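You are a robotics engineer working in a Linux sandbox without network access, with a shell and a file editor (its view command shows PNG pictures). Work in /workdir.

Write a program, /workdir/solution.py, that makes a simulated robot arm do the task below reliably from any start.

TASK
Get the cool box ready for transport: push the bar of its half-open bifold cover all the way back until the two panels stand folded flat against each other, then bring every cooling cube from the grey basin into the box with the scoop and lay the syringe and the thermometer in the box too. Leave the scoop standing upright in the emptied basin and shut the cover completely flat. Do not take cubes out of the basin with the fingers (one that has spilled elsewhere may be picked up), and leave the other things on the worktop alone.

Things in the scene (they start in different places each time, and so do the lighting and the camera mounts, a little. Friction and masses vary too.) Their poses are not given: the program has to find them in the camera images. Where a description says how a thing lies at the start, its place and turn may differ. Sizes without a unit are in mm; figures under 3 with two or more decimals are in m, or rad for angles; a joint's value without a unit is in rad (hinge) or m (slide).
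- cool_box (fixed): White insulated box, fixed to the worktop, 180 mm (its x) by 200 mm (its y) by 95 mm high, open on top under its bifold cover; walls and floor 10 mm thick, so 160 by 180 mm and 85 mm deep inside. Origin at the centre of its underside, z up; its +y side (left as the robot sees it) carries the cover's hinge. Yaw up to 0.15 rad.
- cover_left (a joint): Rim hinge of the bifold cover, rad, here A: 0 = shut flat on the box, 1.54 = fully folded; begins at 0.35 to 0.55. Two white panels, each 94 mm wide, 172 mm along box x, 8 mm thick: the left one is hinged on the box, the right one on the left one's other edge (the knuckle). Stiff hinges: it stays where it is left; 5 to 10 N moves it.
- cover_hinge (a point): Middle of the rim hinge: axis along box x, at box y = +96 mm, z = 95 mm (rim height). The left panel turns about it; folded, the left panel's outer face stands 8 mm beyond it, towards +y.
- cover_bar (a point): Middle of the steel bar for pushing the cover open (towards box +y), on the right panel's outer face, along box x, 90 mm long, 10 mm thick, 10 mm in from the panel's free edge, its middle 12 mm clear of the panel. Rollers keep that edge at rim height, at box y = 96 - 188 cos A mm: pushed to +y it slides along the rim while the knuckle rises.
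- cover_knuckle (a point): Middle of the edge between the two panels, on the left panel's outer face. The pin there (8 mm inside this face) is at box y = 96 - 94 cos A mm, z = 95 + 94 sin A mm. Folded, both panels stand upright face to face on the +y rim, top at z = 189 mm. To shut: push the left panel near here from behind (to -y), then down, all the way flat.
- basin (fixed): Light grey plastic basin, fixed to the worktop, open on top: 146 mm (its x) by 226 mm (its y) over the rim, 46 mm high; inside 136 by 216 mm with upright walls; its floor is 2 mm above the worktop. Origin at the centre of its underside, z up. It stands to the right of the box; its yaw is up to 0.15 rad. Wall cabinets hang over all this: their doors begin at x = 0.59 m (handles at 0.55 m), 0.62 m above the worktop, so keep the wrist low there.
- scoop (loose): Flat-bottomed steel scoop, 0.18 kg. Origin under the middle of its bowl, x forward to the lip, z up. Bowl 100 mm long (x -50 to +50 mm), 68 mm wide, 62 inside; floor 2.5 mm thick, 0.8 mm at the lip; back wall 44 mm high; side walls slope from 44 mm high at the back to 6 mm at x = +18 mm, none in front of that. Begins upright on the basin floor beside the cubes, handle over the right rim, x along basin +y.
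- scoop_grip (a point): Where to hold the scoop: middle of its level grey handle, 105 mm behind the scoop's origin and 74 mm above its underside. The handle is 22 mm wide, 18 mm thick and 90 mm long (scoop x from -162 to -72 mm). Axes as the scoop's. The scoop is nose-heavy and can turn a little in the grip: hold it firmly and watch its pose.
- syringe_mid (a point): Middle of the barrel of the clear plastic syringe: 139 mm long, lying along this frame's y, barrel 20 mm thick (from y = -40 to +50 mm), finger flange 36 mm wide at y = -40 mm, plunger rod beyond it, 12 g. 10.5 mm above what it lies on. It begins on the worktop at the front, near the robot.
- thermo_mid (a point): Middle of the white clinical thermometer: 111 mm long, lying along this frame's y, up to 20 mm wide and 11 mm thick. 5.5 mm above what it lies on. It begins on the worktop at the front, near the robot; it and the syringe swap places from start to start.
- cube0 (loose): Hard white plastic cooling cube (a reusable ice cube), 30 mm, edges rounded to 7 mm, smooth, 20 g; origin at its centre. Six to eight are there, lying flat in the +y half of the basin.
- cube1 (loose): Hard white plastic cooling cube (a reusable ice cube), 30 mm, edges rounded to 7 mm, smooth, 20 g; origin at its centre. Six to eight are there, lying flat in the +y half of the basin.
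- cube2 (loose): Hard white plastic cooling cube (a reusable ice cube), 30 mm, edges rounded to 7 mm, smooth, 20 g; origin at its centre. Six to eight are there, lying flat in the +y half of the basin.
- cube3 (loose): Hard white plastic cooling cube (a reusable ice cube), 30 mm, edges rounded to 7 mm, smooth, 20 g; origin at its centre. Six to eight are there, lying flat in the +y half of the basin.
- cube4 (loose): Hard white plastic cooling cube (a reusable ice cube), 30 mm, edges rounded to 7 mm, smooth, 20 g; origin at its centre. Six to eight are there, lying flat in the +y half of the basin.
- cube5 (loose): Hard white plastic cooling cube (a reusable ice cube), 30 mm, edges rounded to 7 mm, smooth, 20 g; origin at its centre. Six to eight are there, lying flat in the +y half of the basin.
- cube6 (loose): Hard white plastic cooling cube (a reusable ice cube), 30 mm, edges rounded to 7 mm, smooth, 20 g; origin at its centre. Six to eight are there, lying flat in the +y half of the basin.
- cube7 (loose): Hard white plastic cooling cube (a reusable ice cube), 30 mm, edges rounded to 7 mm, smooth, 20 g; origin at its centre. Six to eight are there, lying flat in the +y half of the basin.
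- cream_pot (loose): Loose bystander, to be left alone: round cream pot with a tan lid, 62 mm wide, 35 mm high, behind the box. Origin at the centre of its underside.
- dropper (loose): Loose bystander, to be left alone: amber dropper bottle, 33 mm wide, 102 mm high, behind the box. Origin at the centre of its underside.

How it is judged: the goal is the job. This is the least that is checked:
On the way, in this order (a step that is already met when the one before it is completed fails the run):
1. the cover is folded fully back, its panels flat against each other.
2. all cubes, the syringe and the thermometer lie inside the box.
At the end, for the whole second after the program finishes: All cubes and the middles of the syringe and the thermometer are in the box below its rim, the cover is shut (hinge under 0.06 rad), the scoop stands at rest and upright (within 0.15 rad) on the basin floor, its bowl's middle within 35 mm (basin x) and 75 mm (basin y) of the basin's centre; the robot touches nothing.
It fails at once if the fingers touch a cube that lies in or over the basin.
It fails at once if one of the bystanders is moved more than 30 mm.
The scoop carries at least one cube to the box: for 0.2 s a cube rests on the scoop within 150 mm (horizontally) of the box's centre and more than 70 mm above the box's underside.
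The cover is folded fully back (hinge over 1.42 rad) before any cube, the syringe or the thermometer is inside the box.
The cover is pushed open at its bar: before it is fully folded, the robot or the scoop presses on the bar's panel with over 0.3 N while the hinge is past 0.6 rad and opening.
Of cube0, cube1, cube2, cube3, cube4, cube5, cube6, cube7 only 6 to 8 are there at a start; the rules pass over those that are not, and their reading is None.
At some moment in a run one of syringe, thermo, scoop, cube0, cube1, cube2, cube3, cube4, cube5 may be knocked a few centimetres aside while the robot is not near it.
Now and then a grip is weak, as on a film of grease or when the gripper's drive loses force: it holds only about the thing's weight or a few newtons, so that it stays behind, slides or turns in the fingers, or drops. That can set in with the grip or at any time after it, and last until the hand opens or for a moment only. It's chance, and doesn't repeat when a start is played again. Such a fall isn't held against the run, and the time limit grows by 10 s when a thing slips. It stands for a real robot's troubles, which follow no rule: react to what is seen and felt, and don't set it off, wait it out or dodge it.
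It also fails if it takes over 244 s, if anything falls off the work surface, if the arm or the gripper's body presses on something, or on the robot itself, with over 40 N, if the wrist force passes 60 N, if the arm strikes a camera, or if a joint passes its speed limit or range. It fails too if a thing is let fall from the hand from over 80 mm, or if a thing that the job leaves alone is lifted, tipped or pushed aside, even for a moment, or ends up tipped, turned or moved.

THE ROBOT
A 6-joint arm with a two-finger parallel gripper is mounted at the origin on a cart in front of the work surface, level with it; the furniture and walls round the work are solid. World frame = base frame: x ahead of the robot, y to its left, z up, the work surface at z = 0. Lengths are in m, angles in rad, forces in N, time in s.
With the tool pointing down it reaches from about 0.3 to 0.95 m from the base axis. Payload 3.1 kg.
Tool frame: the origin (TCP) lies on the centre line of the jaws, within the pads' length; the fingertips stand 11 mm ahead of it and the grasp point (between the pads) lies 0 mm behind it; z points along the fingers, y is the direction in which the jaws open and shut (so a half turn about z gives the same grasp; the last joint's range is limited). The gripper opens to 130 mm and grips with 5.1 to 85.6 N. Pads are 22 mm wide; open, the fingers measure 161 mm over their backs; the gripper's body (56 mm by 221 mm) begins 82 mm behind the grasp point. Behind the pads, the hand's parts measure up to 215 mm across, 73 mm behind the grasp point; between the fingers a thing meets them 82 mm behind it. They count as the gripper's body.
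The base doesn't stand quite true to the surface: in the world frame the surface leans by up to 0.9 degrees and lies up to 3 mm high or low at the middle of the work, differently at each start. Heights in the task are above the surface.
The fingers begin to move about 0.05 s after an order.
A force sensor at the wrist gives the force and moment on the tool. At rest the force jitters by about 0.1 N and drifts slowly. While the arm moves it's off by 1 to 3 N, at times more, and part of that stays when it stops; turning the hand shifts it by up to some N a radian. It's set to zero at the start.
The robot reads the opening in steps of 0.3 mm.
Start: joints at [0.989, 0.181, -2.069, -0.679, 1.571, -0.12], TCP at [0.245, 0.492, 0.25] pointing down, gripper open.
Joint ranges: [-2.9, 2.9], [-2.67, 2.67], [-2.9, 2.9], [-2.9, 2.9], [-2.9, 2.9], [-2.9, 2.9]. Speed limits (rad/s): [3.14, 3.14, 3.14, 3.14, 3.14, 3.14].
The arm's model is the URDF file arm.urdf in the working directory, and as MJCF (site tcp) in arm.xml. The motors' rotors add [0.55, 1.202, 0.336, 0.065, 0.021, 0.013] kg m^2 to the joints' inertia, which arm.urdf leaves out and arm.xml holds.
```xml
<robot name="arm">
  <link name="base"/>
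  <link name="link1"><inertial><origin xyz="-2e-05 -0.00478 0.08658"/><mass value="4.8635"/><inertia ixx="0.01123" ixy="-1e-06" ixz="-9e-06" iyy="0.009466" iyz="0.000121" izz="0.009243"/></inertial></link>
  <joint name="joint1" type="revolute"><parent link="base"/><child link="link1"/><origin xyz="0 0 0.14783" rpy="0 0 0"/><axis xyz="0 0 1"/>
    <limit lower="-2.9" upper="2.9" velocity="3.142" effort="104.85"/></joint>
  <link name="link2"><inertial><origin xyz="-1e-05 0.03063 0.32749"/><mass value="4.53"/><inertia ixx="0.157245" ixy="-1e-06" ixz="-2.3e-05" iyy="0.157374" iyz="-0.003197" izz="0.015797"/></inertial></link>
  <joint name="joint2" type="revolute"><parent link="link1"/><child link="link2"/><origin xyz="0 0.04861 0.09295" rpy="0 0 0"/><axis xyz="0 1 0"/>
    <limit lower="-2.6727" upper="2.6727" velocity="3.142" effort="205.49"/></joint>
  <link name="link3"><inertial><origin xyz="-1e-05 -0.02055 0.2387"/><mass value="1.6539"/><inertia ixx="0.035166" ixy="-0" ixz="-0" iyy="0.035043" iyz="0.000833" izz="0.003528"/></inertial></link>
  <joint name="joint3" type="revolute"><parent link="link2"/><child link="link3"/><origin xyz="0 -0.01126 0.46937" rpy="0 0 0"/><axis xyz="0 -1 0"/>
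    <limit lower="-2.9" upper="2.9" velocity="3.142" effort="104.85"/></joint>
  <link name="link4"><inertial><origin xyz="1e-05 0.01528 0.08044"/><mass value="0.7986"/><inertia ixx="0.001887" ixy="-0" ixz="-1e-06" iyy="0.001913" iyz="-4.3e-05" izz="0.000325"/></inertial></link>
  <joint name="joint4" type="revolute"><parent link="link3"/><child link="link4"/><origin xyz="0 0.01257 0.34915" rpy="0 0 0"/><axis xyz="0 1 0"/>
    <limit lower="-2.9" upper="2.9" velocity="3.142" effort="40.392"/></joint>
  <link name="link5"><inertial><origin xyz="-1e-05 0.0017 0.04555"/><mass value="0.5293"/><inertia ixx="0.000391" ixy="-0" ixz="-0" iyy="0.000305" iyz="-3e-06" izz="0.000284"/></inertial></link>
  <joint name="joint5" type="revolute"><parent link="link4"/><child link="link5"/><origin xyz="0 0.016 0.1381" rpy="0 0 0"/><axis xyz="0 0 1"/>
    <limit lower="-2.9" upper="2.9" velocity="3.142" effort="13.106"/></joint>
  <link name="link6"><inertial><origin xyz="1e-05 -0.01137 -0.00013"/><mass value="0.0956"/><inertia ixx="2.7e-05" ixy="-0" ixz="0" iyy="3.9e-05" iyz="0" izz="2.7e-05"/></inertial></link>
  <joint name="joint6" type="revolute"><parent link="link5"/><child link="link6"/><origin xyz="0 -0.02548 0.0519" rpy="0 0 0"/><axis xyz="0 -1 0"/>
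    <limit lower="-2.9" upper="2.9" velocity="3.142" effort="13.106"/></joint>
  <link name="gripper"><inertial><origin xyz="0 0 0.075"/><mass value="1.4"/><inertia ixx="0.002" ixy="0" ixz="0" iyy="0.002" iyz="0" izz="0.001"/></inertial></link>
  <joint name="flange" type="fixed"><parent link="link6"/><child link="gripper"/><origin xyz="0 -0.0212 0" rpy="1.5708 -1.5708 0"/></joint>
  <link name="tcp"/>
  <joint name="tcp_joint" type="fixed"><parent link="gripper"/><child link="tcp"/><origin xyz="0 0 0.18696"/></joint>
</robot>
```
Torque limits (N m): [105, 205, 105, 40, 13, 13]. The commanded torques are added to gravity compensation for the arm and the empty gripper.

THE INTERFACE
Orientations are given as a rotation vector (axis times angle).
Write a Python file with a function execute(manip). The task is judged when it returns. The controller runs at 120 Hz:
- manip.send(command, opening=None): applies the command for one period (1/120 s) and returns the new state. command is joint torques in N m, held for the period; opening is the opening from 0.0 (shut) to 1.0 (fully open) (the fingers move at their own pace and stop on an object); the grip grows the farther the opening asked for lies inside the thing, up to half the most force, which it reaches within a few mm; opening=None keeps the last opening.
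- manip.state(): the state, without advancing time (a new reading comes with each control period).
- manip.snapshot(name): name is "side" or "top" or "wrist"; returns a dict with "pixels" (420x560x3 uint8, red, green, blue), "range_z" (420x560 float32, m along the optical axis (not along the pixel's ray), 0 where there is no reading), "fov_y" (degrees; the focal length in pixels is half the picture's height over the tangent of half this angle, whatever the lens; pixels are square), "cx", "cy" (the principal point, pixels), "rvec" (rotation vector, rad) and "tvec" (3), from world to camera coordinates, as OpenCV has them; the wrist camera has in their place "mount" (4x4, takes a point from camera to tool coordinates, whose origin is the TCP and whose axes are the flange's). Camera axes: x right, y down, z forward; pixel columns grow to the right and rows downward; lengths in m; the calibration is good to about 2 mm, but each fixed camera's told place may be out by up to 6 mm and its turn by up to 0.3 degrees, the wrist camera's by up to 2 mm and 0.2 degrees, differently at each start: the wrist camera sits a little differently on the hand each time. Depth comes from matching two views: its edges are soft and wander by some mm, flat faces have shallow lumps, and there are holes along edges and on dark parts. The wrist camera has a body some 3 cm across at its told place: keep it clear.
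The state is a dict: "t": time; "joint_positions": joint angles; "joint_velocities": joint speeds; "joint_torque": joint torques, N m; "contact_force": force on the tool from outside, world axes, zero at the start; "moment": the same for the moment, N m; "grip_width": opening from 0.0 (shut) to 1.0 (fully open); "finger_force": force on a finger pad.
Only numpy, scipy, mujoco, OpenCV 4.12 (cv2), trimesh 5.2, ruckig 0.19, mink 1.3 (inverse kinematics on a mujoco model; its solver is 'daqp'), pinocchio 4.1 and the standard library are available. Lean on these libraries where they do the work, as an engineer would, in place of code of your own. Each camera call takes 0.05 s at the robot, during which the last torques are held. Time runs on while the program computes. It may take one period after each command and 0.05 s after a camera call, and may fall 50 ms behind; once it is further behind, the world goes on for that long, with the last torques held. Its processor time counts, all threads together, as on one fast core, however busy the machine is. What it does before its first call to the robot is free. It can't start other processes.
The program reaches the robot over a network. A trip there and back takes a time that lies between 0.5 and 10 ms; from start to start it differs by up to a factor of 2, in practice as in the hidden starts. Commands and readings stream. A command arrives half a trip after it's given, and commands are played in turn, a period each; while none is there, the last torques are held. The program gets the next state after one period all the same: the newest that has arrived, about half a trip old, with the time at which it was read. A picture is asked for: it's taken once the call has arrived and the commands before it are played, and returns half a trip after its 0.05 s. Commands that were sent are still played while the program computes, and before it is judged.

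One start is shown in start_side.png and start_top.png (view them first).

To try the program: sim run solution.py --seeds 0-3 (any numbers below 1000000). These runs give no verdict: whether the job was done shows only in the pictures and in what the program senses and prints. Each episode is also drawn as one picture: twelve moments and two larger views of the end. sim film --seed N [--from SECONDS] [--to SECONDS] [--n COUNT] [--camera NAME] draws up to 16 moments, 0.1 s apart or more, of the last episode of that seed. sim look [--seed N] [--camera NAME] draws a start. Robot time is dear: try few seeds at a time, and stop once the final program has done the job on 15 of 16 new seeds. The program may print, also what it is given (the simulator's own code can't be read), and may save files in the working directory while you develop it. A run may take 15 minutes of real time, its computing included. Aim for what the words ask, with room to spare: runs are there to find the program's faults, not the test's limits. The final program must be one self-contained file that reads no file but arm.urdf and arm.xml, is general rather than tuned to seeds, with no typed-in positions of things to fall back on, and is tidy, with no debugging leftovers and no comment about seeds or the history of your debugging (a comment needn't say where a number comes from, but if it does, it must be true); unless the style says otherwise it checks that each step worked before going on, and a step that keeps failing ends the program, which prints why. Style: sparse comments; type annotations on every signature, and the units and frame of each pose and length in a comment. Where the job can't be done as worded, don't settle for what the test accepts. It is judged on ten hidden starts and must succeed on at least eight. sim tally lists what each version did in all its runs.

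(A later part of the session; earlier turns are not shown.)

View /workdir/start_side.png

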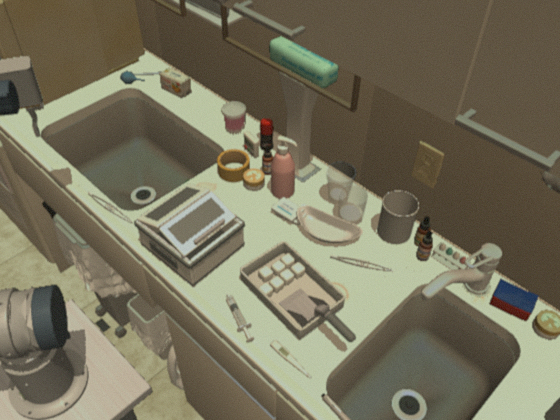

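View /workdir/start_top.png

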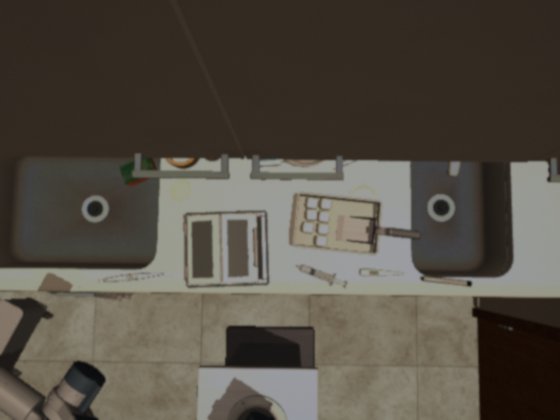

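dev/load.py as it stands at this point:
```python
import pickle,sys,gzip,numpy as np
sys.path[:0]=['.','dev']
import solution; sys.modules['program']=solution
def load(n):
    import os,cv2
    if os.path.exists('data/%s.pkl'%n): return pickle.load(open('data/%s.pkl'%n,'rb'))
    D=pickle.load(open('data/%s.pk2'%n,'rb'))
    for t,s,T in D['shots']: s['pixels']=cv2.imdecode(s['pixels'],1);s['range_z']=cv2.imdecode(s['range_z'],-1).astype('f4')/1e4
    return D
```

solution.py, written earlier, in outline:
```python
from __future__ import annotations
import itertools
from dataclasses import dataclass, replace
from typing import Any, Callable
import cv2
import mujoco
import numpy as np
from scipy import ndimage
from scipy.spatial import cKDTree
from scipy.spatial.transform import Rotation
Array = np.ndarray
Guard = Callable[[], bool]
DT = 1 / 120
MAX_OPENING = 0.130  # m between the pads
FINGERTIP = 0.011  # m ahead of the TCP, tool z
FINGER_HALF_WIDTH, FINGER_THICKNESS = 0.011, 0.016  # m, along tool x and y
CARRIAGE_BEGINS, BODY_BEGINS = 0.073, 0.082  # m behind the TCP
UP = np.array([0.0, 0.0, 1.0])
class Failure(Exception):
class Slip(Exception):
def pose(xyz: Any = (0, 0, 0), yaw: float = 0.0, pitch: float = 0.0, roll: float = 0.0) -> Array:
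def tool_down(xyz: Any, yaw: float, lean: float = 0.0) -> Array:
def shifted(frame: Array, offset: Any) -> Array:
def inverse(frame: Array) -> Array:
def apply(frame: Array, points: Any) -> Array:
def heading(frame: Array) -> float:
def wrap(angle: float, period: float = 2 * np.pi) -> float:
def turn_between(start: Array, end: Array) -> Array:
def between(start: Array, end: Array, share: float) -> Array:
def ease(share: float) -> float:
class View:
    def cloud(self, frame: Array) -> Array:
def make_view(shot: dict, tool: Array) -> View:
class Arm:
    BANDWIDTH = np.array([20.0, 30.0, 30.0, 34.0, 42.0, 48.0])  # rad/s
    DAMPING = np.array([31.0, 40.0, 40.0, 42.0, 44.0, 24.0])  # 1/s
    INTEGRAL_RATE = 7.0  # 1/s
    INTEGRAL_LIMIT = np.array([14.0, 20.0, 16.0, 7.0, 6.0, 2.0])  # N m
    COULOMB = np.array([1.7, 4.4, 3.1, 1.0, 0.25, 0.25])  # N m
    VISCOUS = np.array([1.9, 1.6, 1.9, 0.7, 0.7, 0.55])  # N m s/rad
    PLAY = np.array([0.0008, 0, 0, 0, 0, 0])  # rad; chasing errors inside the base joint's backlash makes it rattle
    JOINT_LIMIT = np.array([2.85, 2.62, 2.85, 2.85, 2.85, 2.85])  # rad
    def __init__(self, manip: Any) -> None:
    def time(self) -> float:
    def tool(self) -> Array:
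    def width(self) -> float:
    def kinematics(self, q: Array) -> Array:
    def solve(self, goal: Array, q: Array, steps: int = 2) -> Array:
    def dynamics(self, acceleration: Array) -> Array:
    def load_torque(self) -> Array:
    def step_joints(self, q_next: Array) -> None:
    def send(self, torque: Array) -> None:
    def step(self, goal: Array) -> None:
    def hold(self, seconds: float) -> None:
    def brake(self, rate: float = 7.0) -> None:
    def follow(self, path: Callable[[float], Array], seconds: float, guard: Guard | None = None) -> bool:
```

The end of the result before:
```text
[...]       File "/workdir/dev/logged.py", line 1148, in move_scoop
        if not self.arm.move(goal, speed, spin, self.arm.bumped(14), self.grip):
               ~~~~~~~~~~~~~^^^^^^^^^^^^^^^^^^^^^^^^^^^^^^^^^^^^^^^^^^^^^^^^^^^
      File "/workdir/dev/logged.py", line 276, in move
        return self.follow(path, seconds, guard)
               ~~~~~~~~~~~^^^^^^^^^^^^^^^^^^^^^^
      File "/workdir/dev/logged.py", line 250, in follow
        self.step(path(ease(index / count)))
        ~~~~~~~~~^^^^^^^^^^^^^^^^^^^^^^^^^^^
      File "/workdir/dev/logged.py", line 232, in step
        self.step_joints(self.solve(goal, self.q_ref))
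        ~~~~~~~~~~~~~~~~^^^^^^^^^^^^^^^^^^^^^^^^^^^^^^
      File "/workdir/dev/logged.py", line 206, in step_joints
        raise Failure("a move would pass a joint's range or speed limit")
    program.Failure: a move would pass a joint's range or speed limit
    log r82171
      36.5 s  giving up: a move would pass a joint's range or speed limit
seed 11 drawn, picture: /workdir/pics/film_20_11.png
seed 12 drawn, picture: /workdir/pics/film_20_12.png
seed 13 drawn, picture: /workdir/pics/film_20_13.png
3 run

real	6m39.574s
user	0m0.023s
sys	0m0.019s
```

```bash
cd /workdir; python dev/lg.py r19022 36 103 | grep -v check_; cp pics/b.png pics/c2.png; cp pics/a.png pics/c1.png;  python dev/lg.py r38254 17 62; python - <<'E'
import sys;sys.path.insert(0,'dev')
from load import *
np.set_printoptions(precision=2,suppress=True,linewidth=160)
L=load('r82171')['log'];print(L[-130::15,15:21])
E
```

View /workdir/pics/c1.png

View /workdir/pics/c2.png

View /workdir/pics/a.png

```text
dig               40.1   48.6 (array([ 0.004, -0.013, -0.002]), array([2.529, 0.154, 1.488])) [{'lane': np.float64(-0.032), 'start': np.float64(6.938893903907228e-17), 'behind': [(np.float64(-0.108), 0.046), (np.float64(-0.071), np.float64(0.06268573043064103)), (np.float64(-0.06899999999999999), np.float64(0.0629386471371814))], 'flattest': 0.09}]
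pour              48.6   53.5 (array([ 0.   , -0.035, -0.006]), array([2.384, 0.535, 0.523])) 
dig               56.6   71.6 (array([ 0.002, -0.112, -0.008]), array([1.911, 0.662, 0.705])) [{'lane': np.float64(-0.004), 'start': np.float64(0.052000000000000005), 'behind': [(np.float64(-0.108), 0.046)], 'flattest': 0.25}]
pour              71.6   76.8 (array([-0.004, -0.119, -0.004]), array([2.131, 0.122, 1.006])) 
set_scoop_down    79.7   82.7  
pick              87.7   94.9  [{'name': 'cube', 'middle': array([ 0.523, -0.369,  0.03 ]), 'yaw': np.float64(0.5880025328719031), 'slope': 0.0, 'ends': array([-0.015,  0.015]), 'width': 0.03, 'thickness': 0.03, 'tips': 0.008}]
lay_in_box        94.9   95.3  [{'name': 'cube', 'middle': array([ 0.523, -0.367,  0.031]), 'yaw': np.float64(3.535093799103266), 'slope': -0.0, 'ends': array([-0.015,  0.015]), 'width': 0.03, 'thickness': 0.03, 'tips': 0.008}]
pick             102.8  109.6  [{'name': 'thermometer', 'middle': array([ 0.426, -0.011,  0.011]), 'yaw': 2.017434171545795, 'slope': 0.0, 'ends': array([-0.069,  0.046]), 'width': 0.02, 'thickness': 0.011, 'tips': 0.001}]
check_scoop       18.8   19.1 (array([ 0.009, -0.006,  0.005]), array([ 1.854, -0.673,  0.962])) 
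take_scoop        13.4   19.1 (array([ 0.009, -0.006,  0.005]), array([ 1.854, -0.673,  0.962])) 
check_scoop       19.8   20.1 (array([ 0.006, -0.16 , -0.001]), array([-0.108, -0.772,  1.587])) 
set_scoop_down    23.8   27.4  
recover_scoop     20.1   27.4  
check_scoop       32.5   32.8 (array([ 0.005, -0.005,  0.012]), array([ 2.224, -0.825,  0.737])) 
take_scoop        27.4   32.8 (array([ 0.005, -0.005,  0.012]), array([ 2.224, -0.825,  0.737])) 
check_scoop       33.5   33.8 (array([ 0.003, -0.008,  0.017]), array([ 1.597, -1.358, -0.141])) 
check_scoop       34.4   34.7 (array([ 0.004, -0.006,  0.009]), array([ 1.981, -0.802,  0.124])) 
check_scoop       35.4   35.8 (array([ 0.005, -0.009,  0.004]), array([ 2.187, -0.121,  0.098])) 
check_scoop       41.2   41.5 (array([-0.002, -0.009,  0.014]), array([ 2.273, -1.427,  0.701])) 
dig               34.7   41.5 (array([-0.002, -0.009,  0.014]), array([ 2.273, -1.427,  0.701])) [{'lane': np.float64(-0.032), 'start': np.float64(-0.003999999999999934), 'behind': [(np.float64(-0.108), 0.046)], 'flattest': 0.09}]
pour              41.5   42.7 (array([-0.002, -0.009,  0.014]), array([ 2.273, -1.427,  0.701])) 
recover_scoop     42.7   43.3 (array([ 0.003, -0.376, -0.002]), array([ 2.089, -0.873,  6.033])) 
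check_scoop       47.8   48.1 (array([ 0.001, -0.509, -0.   ]), array([ 1.215, -1.068,  6.723])) 
pour              43.3   48.1 (array([ 0.001, -0.509, -0.   ]), array([ 1.215, -1.068,  6.723])) 
set_scoop_down    52.0   56.5  
recover_scoop     48.1   56.5  
check_scoop       61.6   62.0 (array([ 0.003, -0.003,  0.01 ]), array([ 2.125, -0.89 ,  0.942])) 
take_scoop        56.5   62.0 (array([ 0.003, -0.003,  0.01 ]), array([ 2.125, -0.89 ,  0.942])) 
[[-0.53  0.65 -1.53 -0.37  1.63 -2.21]
 [-0.5   0.73 -1.34 -0.14  1.54 -2.16]
 [-0.48  0.83 -1.13  0.1   1.46 -2.1 ]
 [-0.47  0.96 -0.88  0.37  1.4  -2.04]
 [-0.46  1.11 -0.57  0.66  1.34 -1.98]
 [-0.46  1.22 -0.36  0.86  1.3  -1.94]
 [-0.45  1.28 -0.25  0.96  1.28 -1.92]
 [-0.45  1.28 -0.24  0.97  1.28 -1.92]
 [-0.45  1.28 -0.24  0.97  1.28 -1.92]]
```

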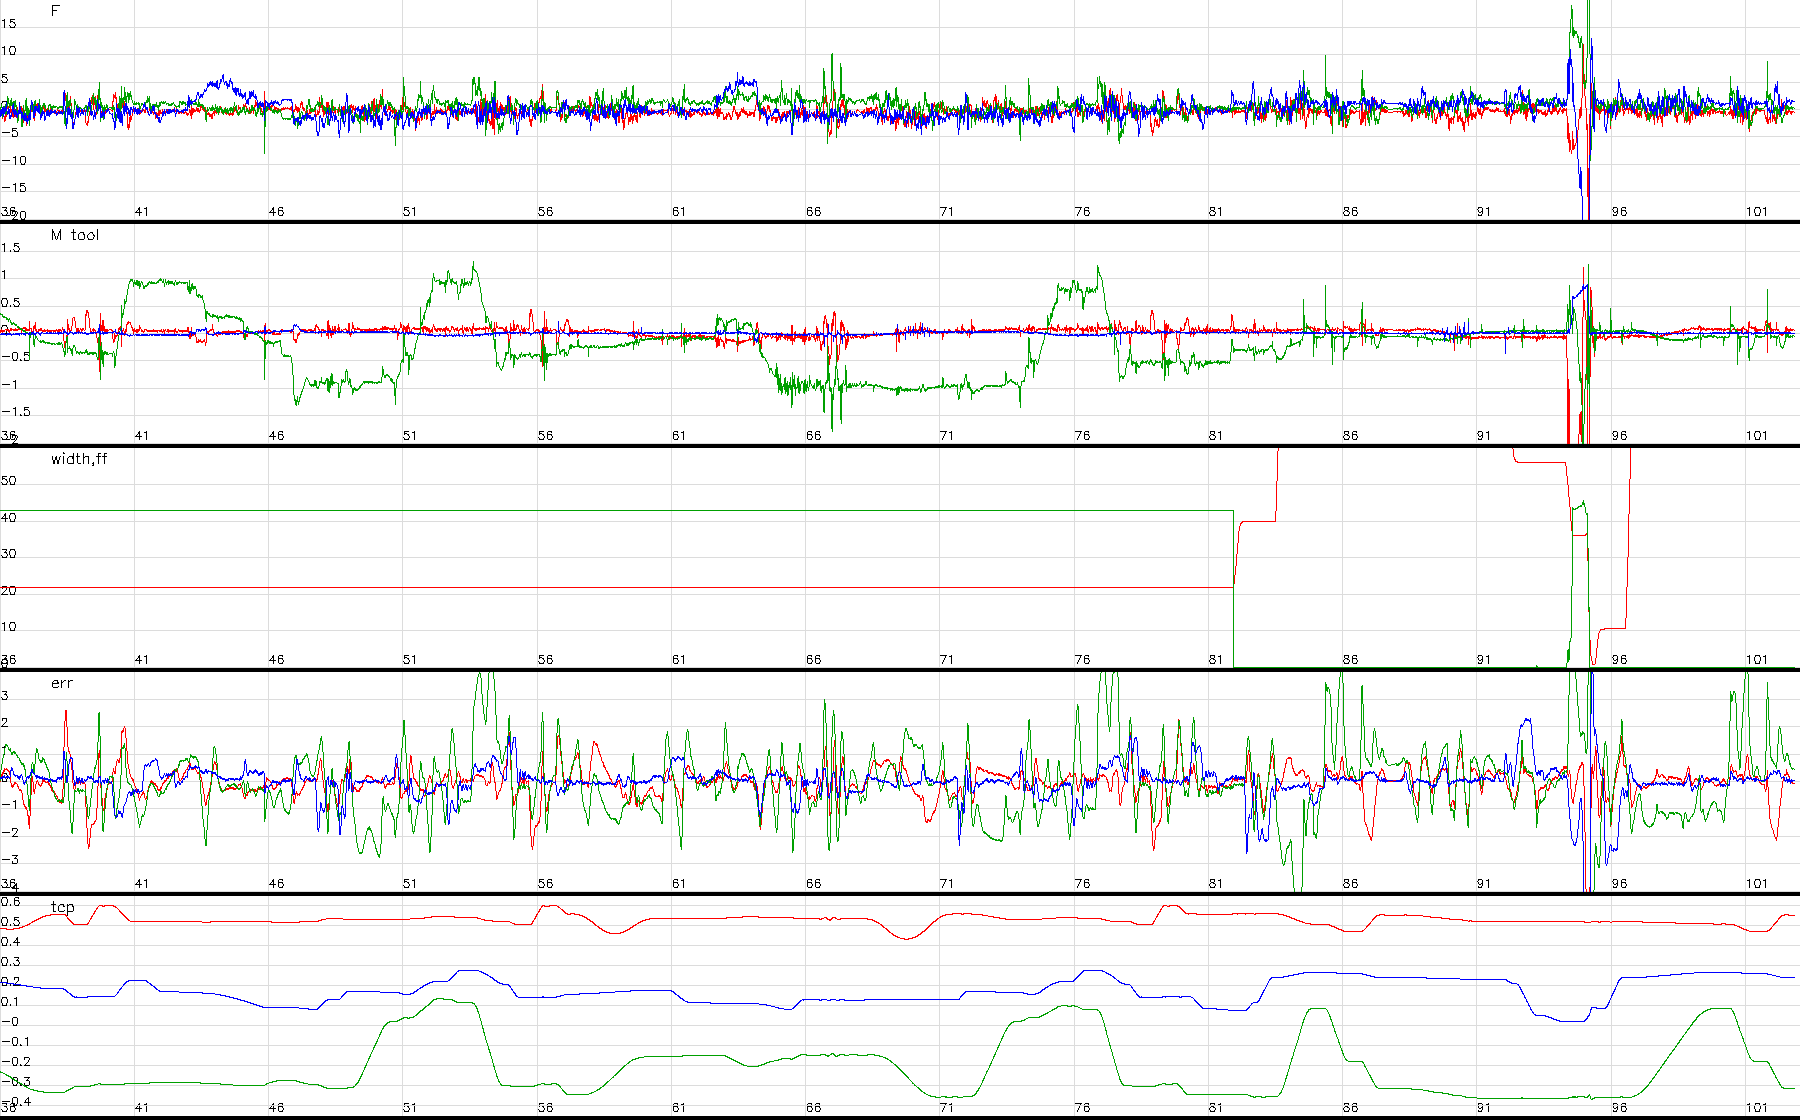

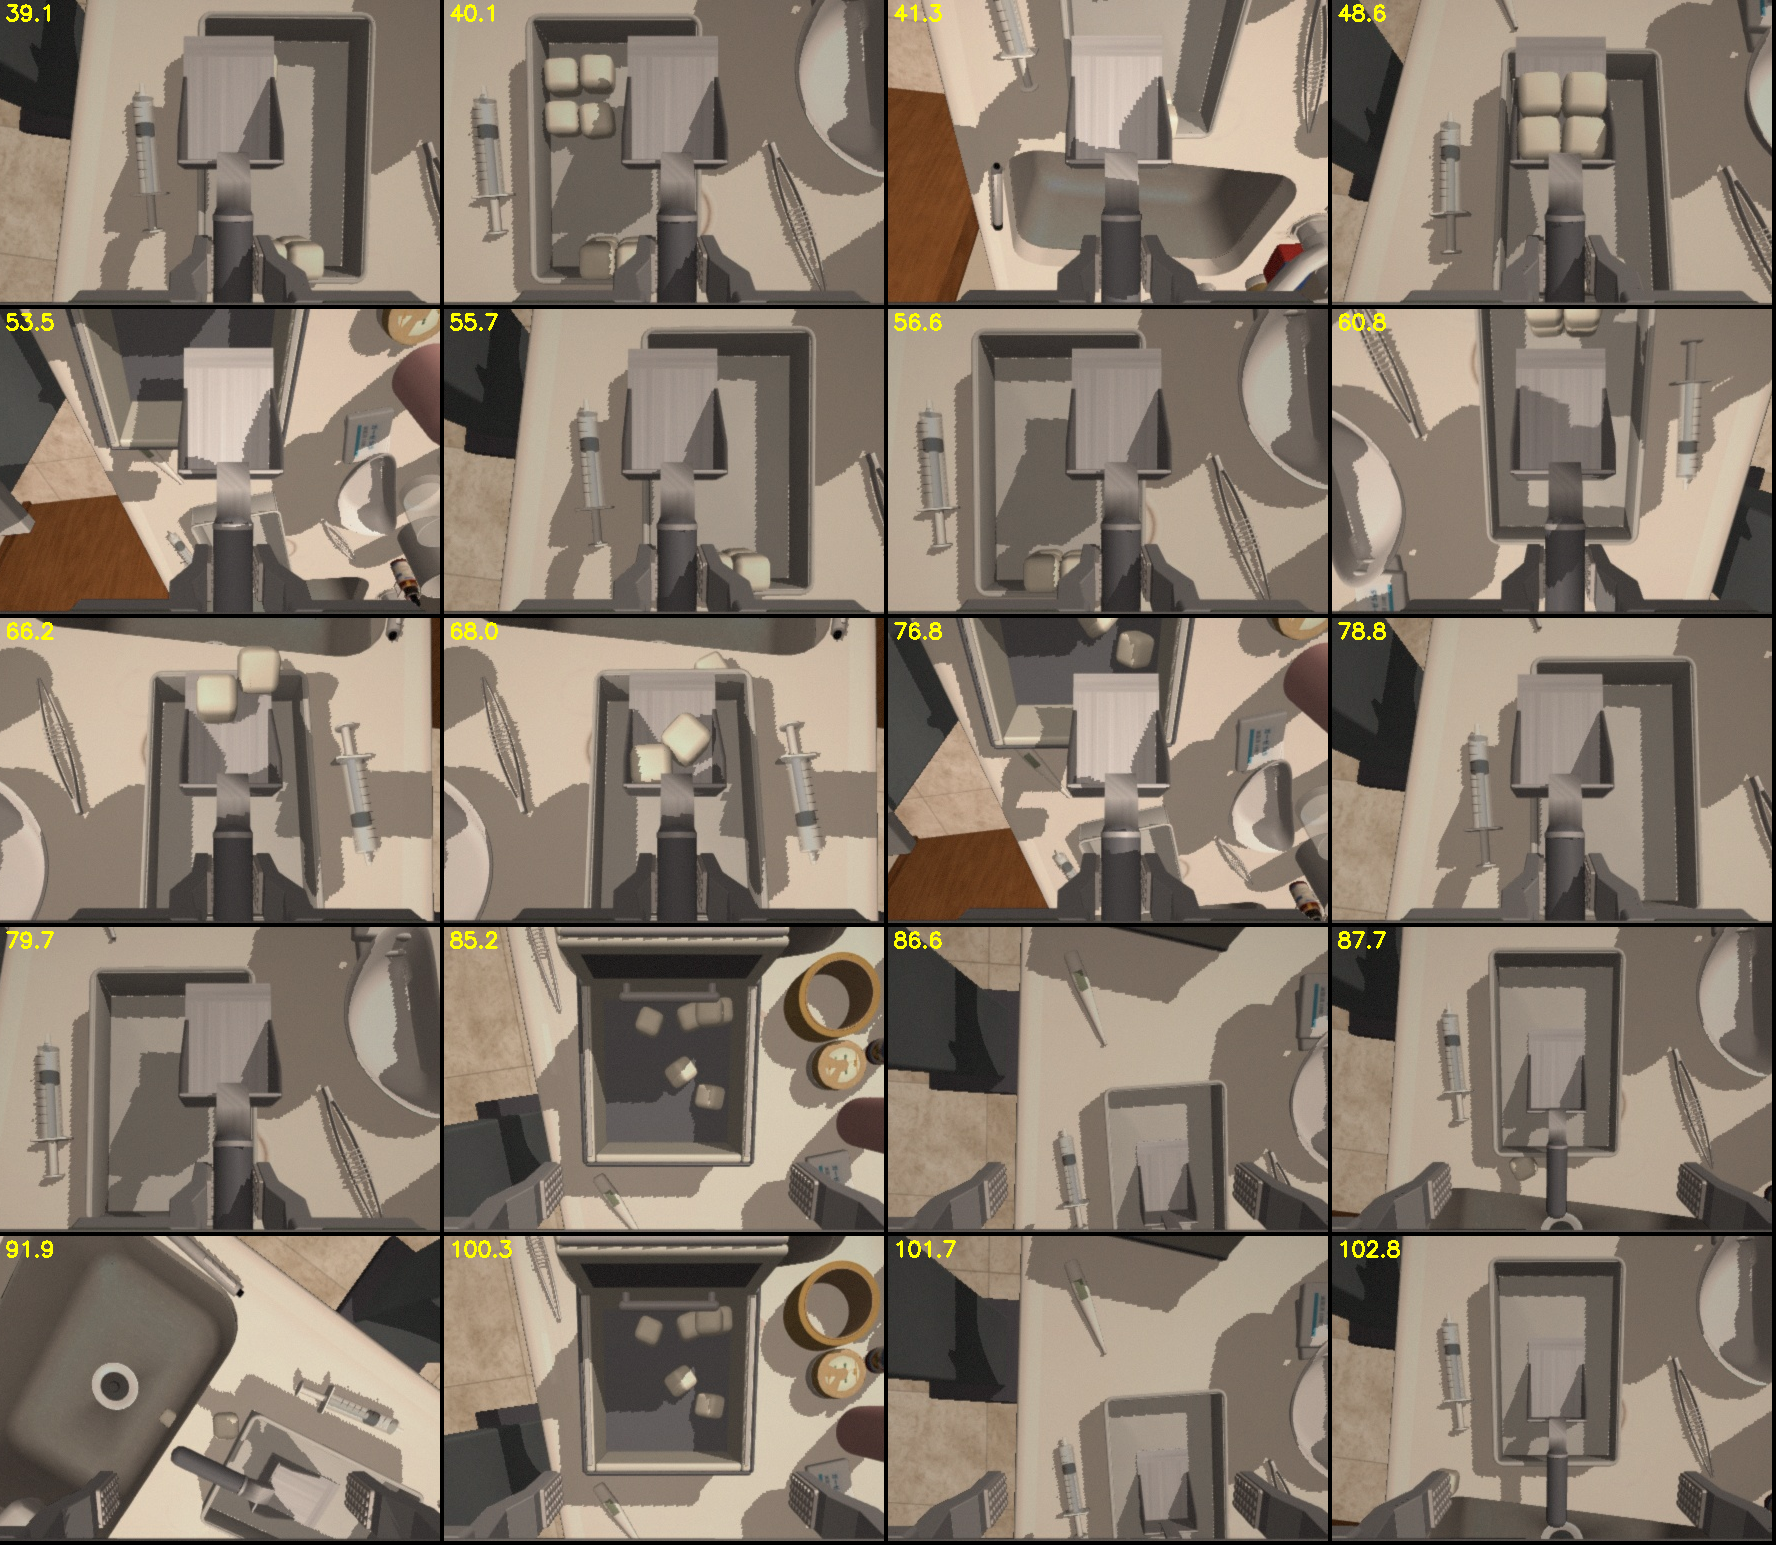

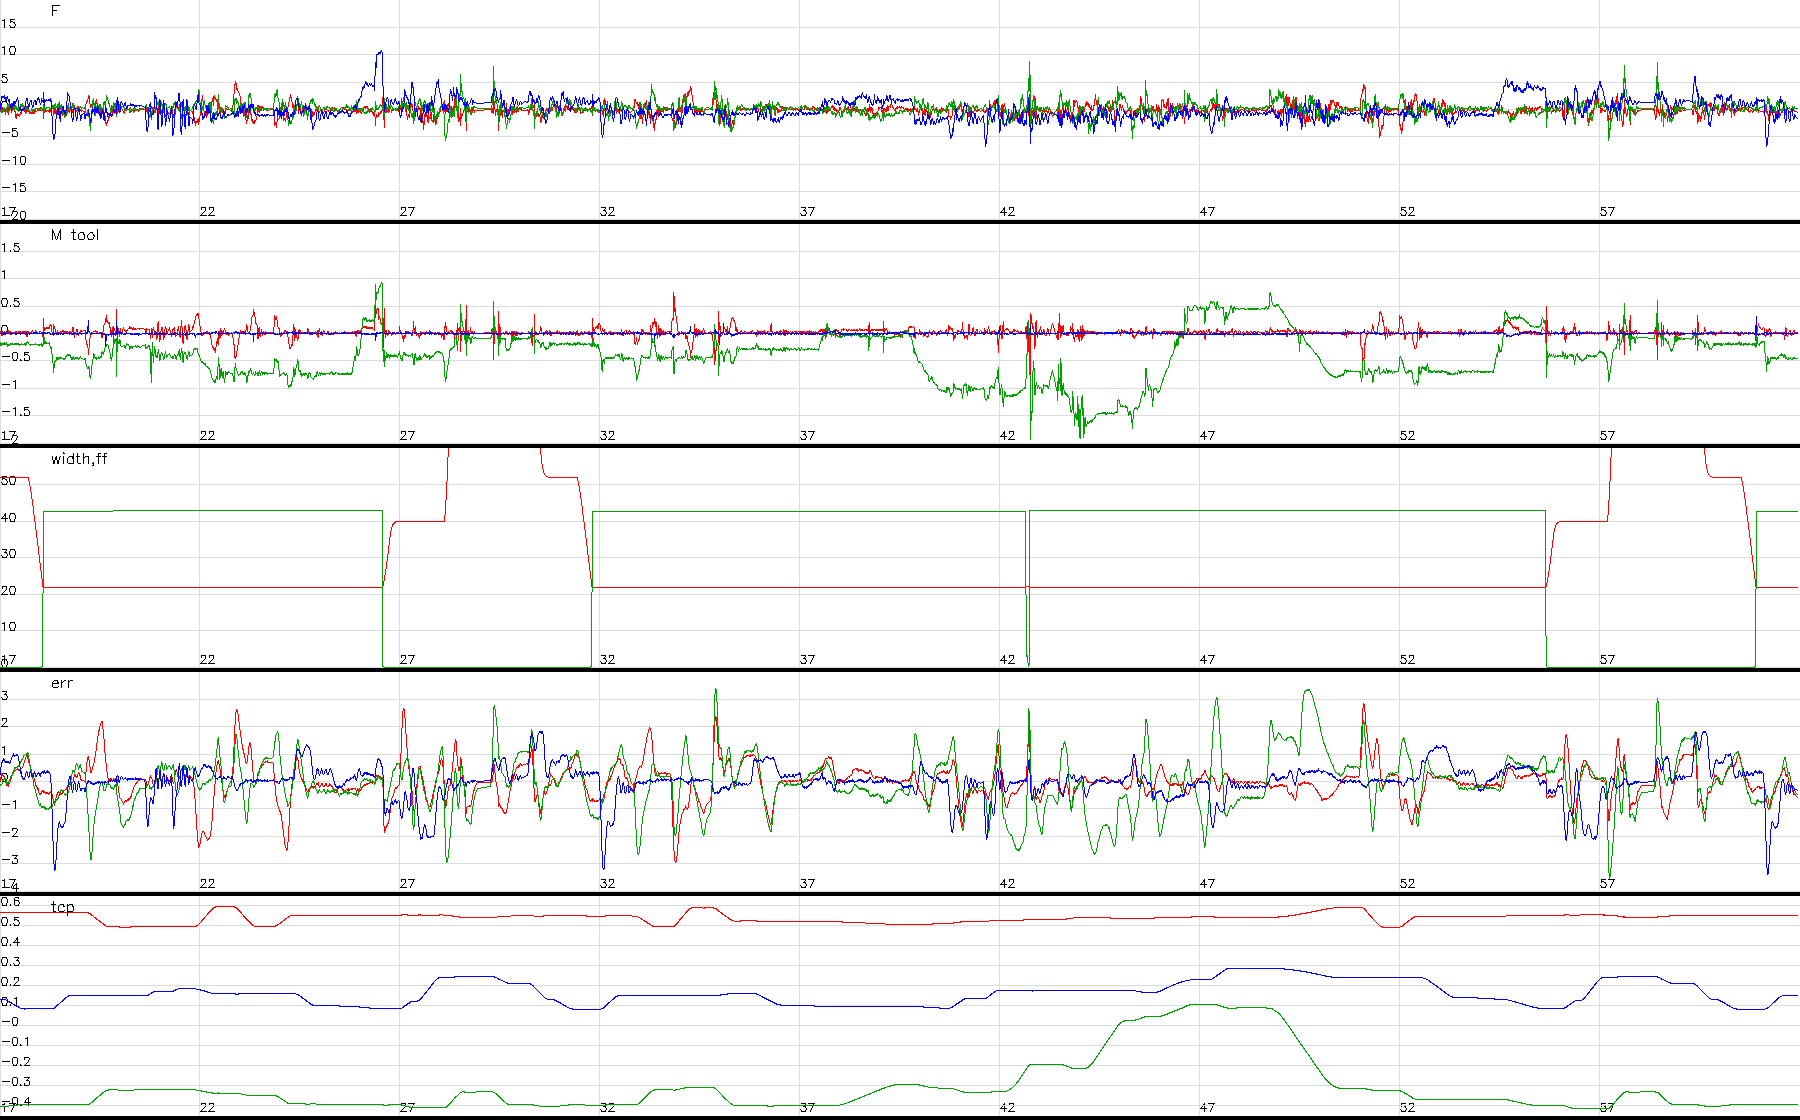

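```bash
cd /workdir; cat > dev/a13.py <<'E'
from load import *;from solution import *
import glob,os
np.set_printoptions(precision=3,suppress=True,linewidth=160)
class M:
    def state(s): return dict(joint_positions=np.zeros(6))
A=Arm(M())
for f in sys.argv[1:] or [os.path.basename(x)[:-4] for x in sorted(glob.glob('data/r*'),key=os.path.getmtime)]:
    D=load(f);L=D['log'];J=D['job']
    P=make_view(D['shots'][1][1],None).points;P=P[(P[:,2]>.1)&(P[:,2]<.25)&(P[:,0]>.6)&(P[:,0]<.8)&(P[:,1]>-.6)&(P[:,1]<.4)]
    out=[]
    for Q in(P[P[:,1]<-.44],P[(P[:,1]>-.44)&(P[:,0]>.67)]):
        d=[(hand_shape(apply(inverse(A.kinematics(r[9:15])),Q),r[7]/1e3).min(),r[0]) for r in L[::10]];out.append(np.array(min(d)))
    print(f,'basin',J['basin'][:2,3],round(heading(J['basin']),2),'box',J['box'][:2,3],'tap,clutter',*out,'maxz',max(A.kinematics(r[9:15])[2,3] for r in L[::10]).round(3))
E
python dev/a13.py
```

```text
r96664 basin [ 0.574 -0.183] 0.02 box [0.482 0.128] tap,clutter [ 0.09  16.692] [ 0.14  27.908] maxz 0.279
r92992 basin [ 0.582 -0.189] 0.11 box [0.502 0.145] tap,clutter [ 0.091 17.45 ] [ 0.126 77.833] maxz 0.28
r15439 basin [ 0.564 -0.206] -0.07 box [0.507 0.103] tap,clutter [ 0.043 17.542] [ 0.139 10.858] maxz 0.278
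r65153 basin [ 0.569 -0.223] -0.14 box [0.455 0.111] tap,clutter [ 0.037 17.133] [ 0.141 62.808] maxz 0.279
r21206 basin [ 0.583 -0.2  ] 0.07 box [0.515 0.129] tap,clutter [ 0.079 17.575] [ 0.124 51.758] maxz 0.274
r4545 basin [ 0.534 -0.248] -0.12 box [0.539 0.1  ] tap,clutter [ 0.037 18.342] [0.105 9.708] maxz 0.282
r77195 basin [ 0.528 -0.232] 0.05 box [0.539 0.147] tap,clutter [ 0.001 44.05 ] [0.107 9.308] maxz 0.287
r49747 basin [ 0.534 -0.248] -0.12 box [0.539 0.1  ] tap,clutter [ 0.037 18.067] [ 0.094 87.067] maxz 0.282
r15123 basin [ 0.508 -0.243] -0.13 box [0.534 0.151] tap,clutter [ 0.031 55.267] [ 0.003 80.3  ] maxz 0.279
r79030 basin [ 0.528 -0.231] 0.05 box [0.539 0.147] tap,clutter [ 0.027 49.133] [  0.099 133.117] maxz 0.288
r77040 basin [ 0.558 -0.276] -0.02 box [0.495 0.113] tap,clutter [-0.01  33.683] [ 0.08  92.392] maxz 0.276
r82171 basin [ 0.582 -0.214] 0.12 box [0.457 0.102] tap,clutter [ 0.067 17.942] [ 0.172 10.867] maxz 0.283
r19022 basin [ 0.545 -0.234] 0.13 box [0.522 0.154] tap,clutter [ 0.038 70.9  ] [ 0.133 51.2  ] maxz 0.278
r38254 basin [ 0.535 -0.252] 0.12 box [0.521 0.161] tap,clutter [ 0.008 56.292] [  0.041 106.333] maxz 0.287
```

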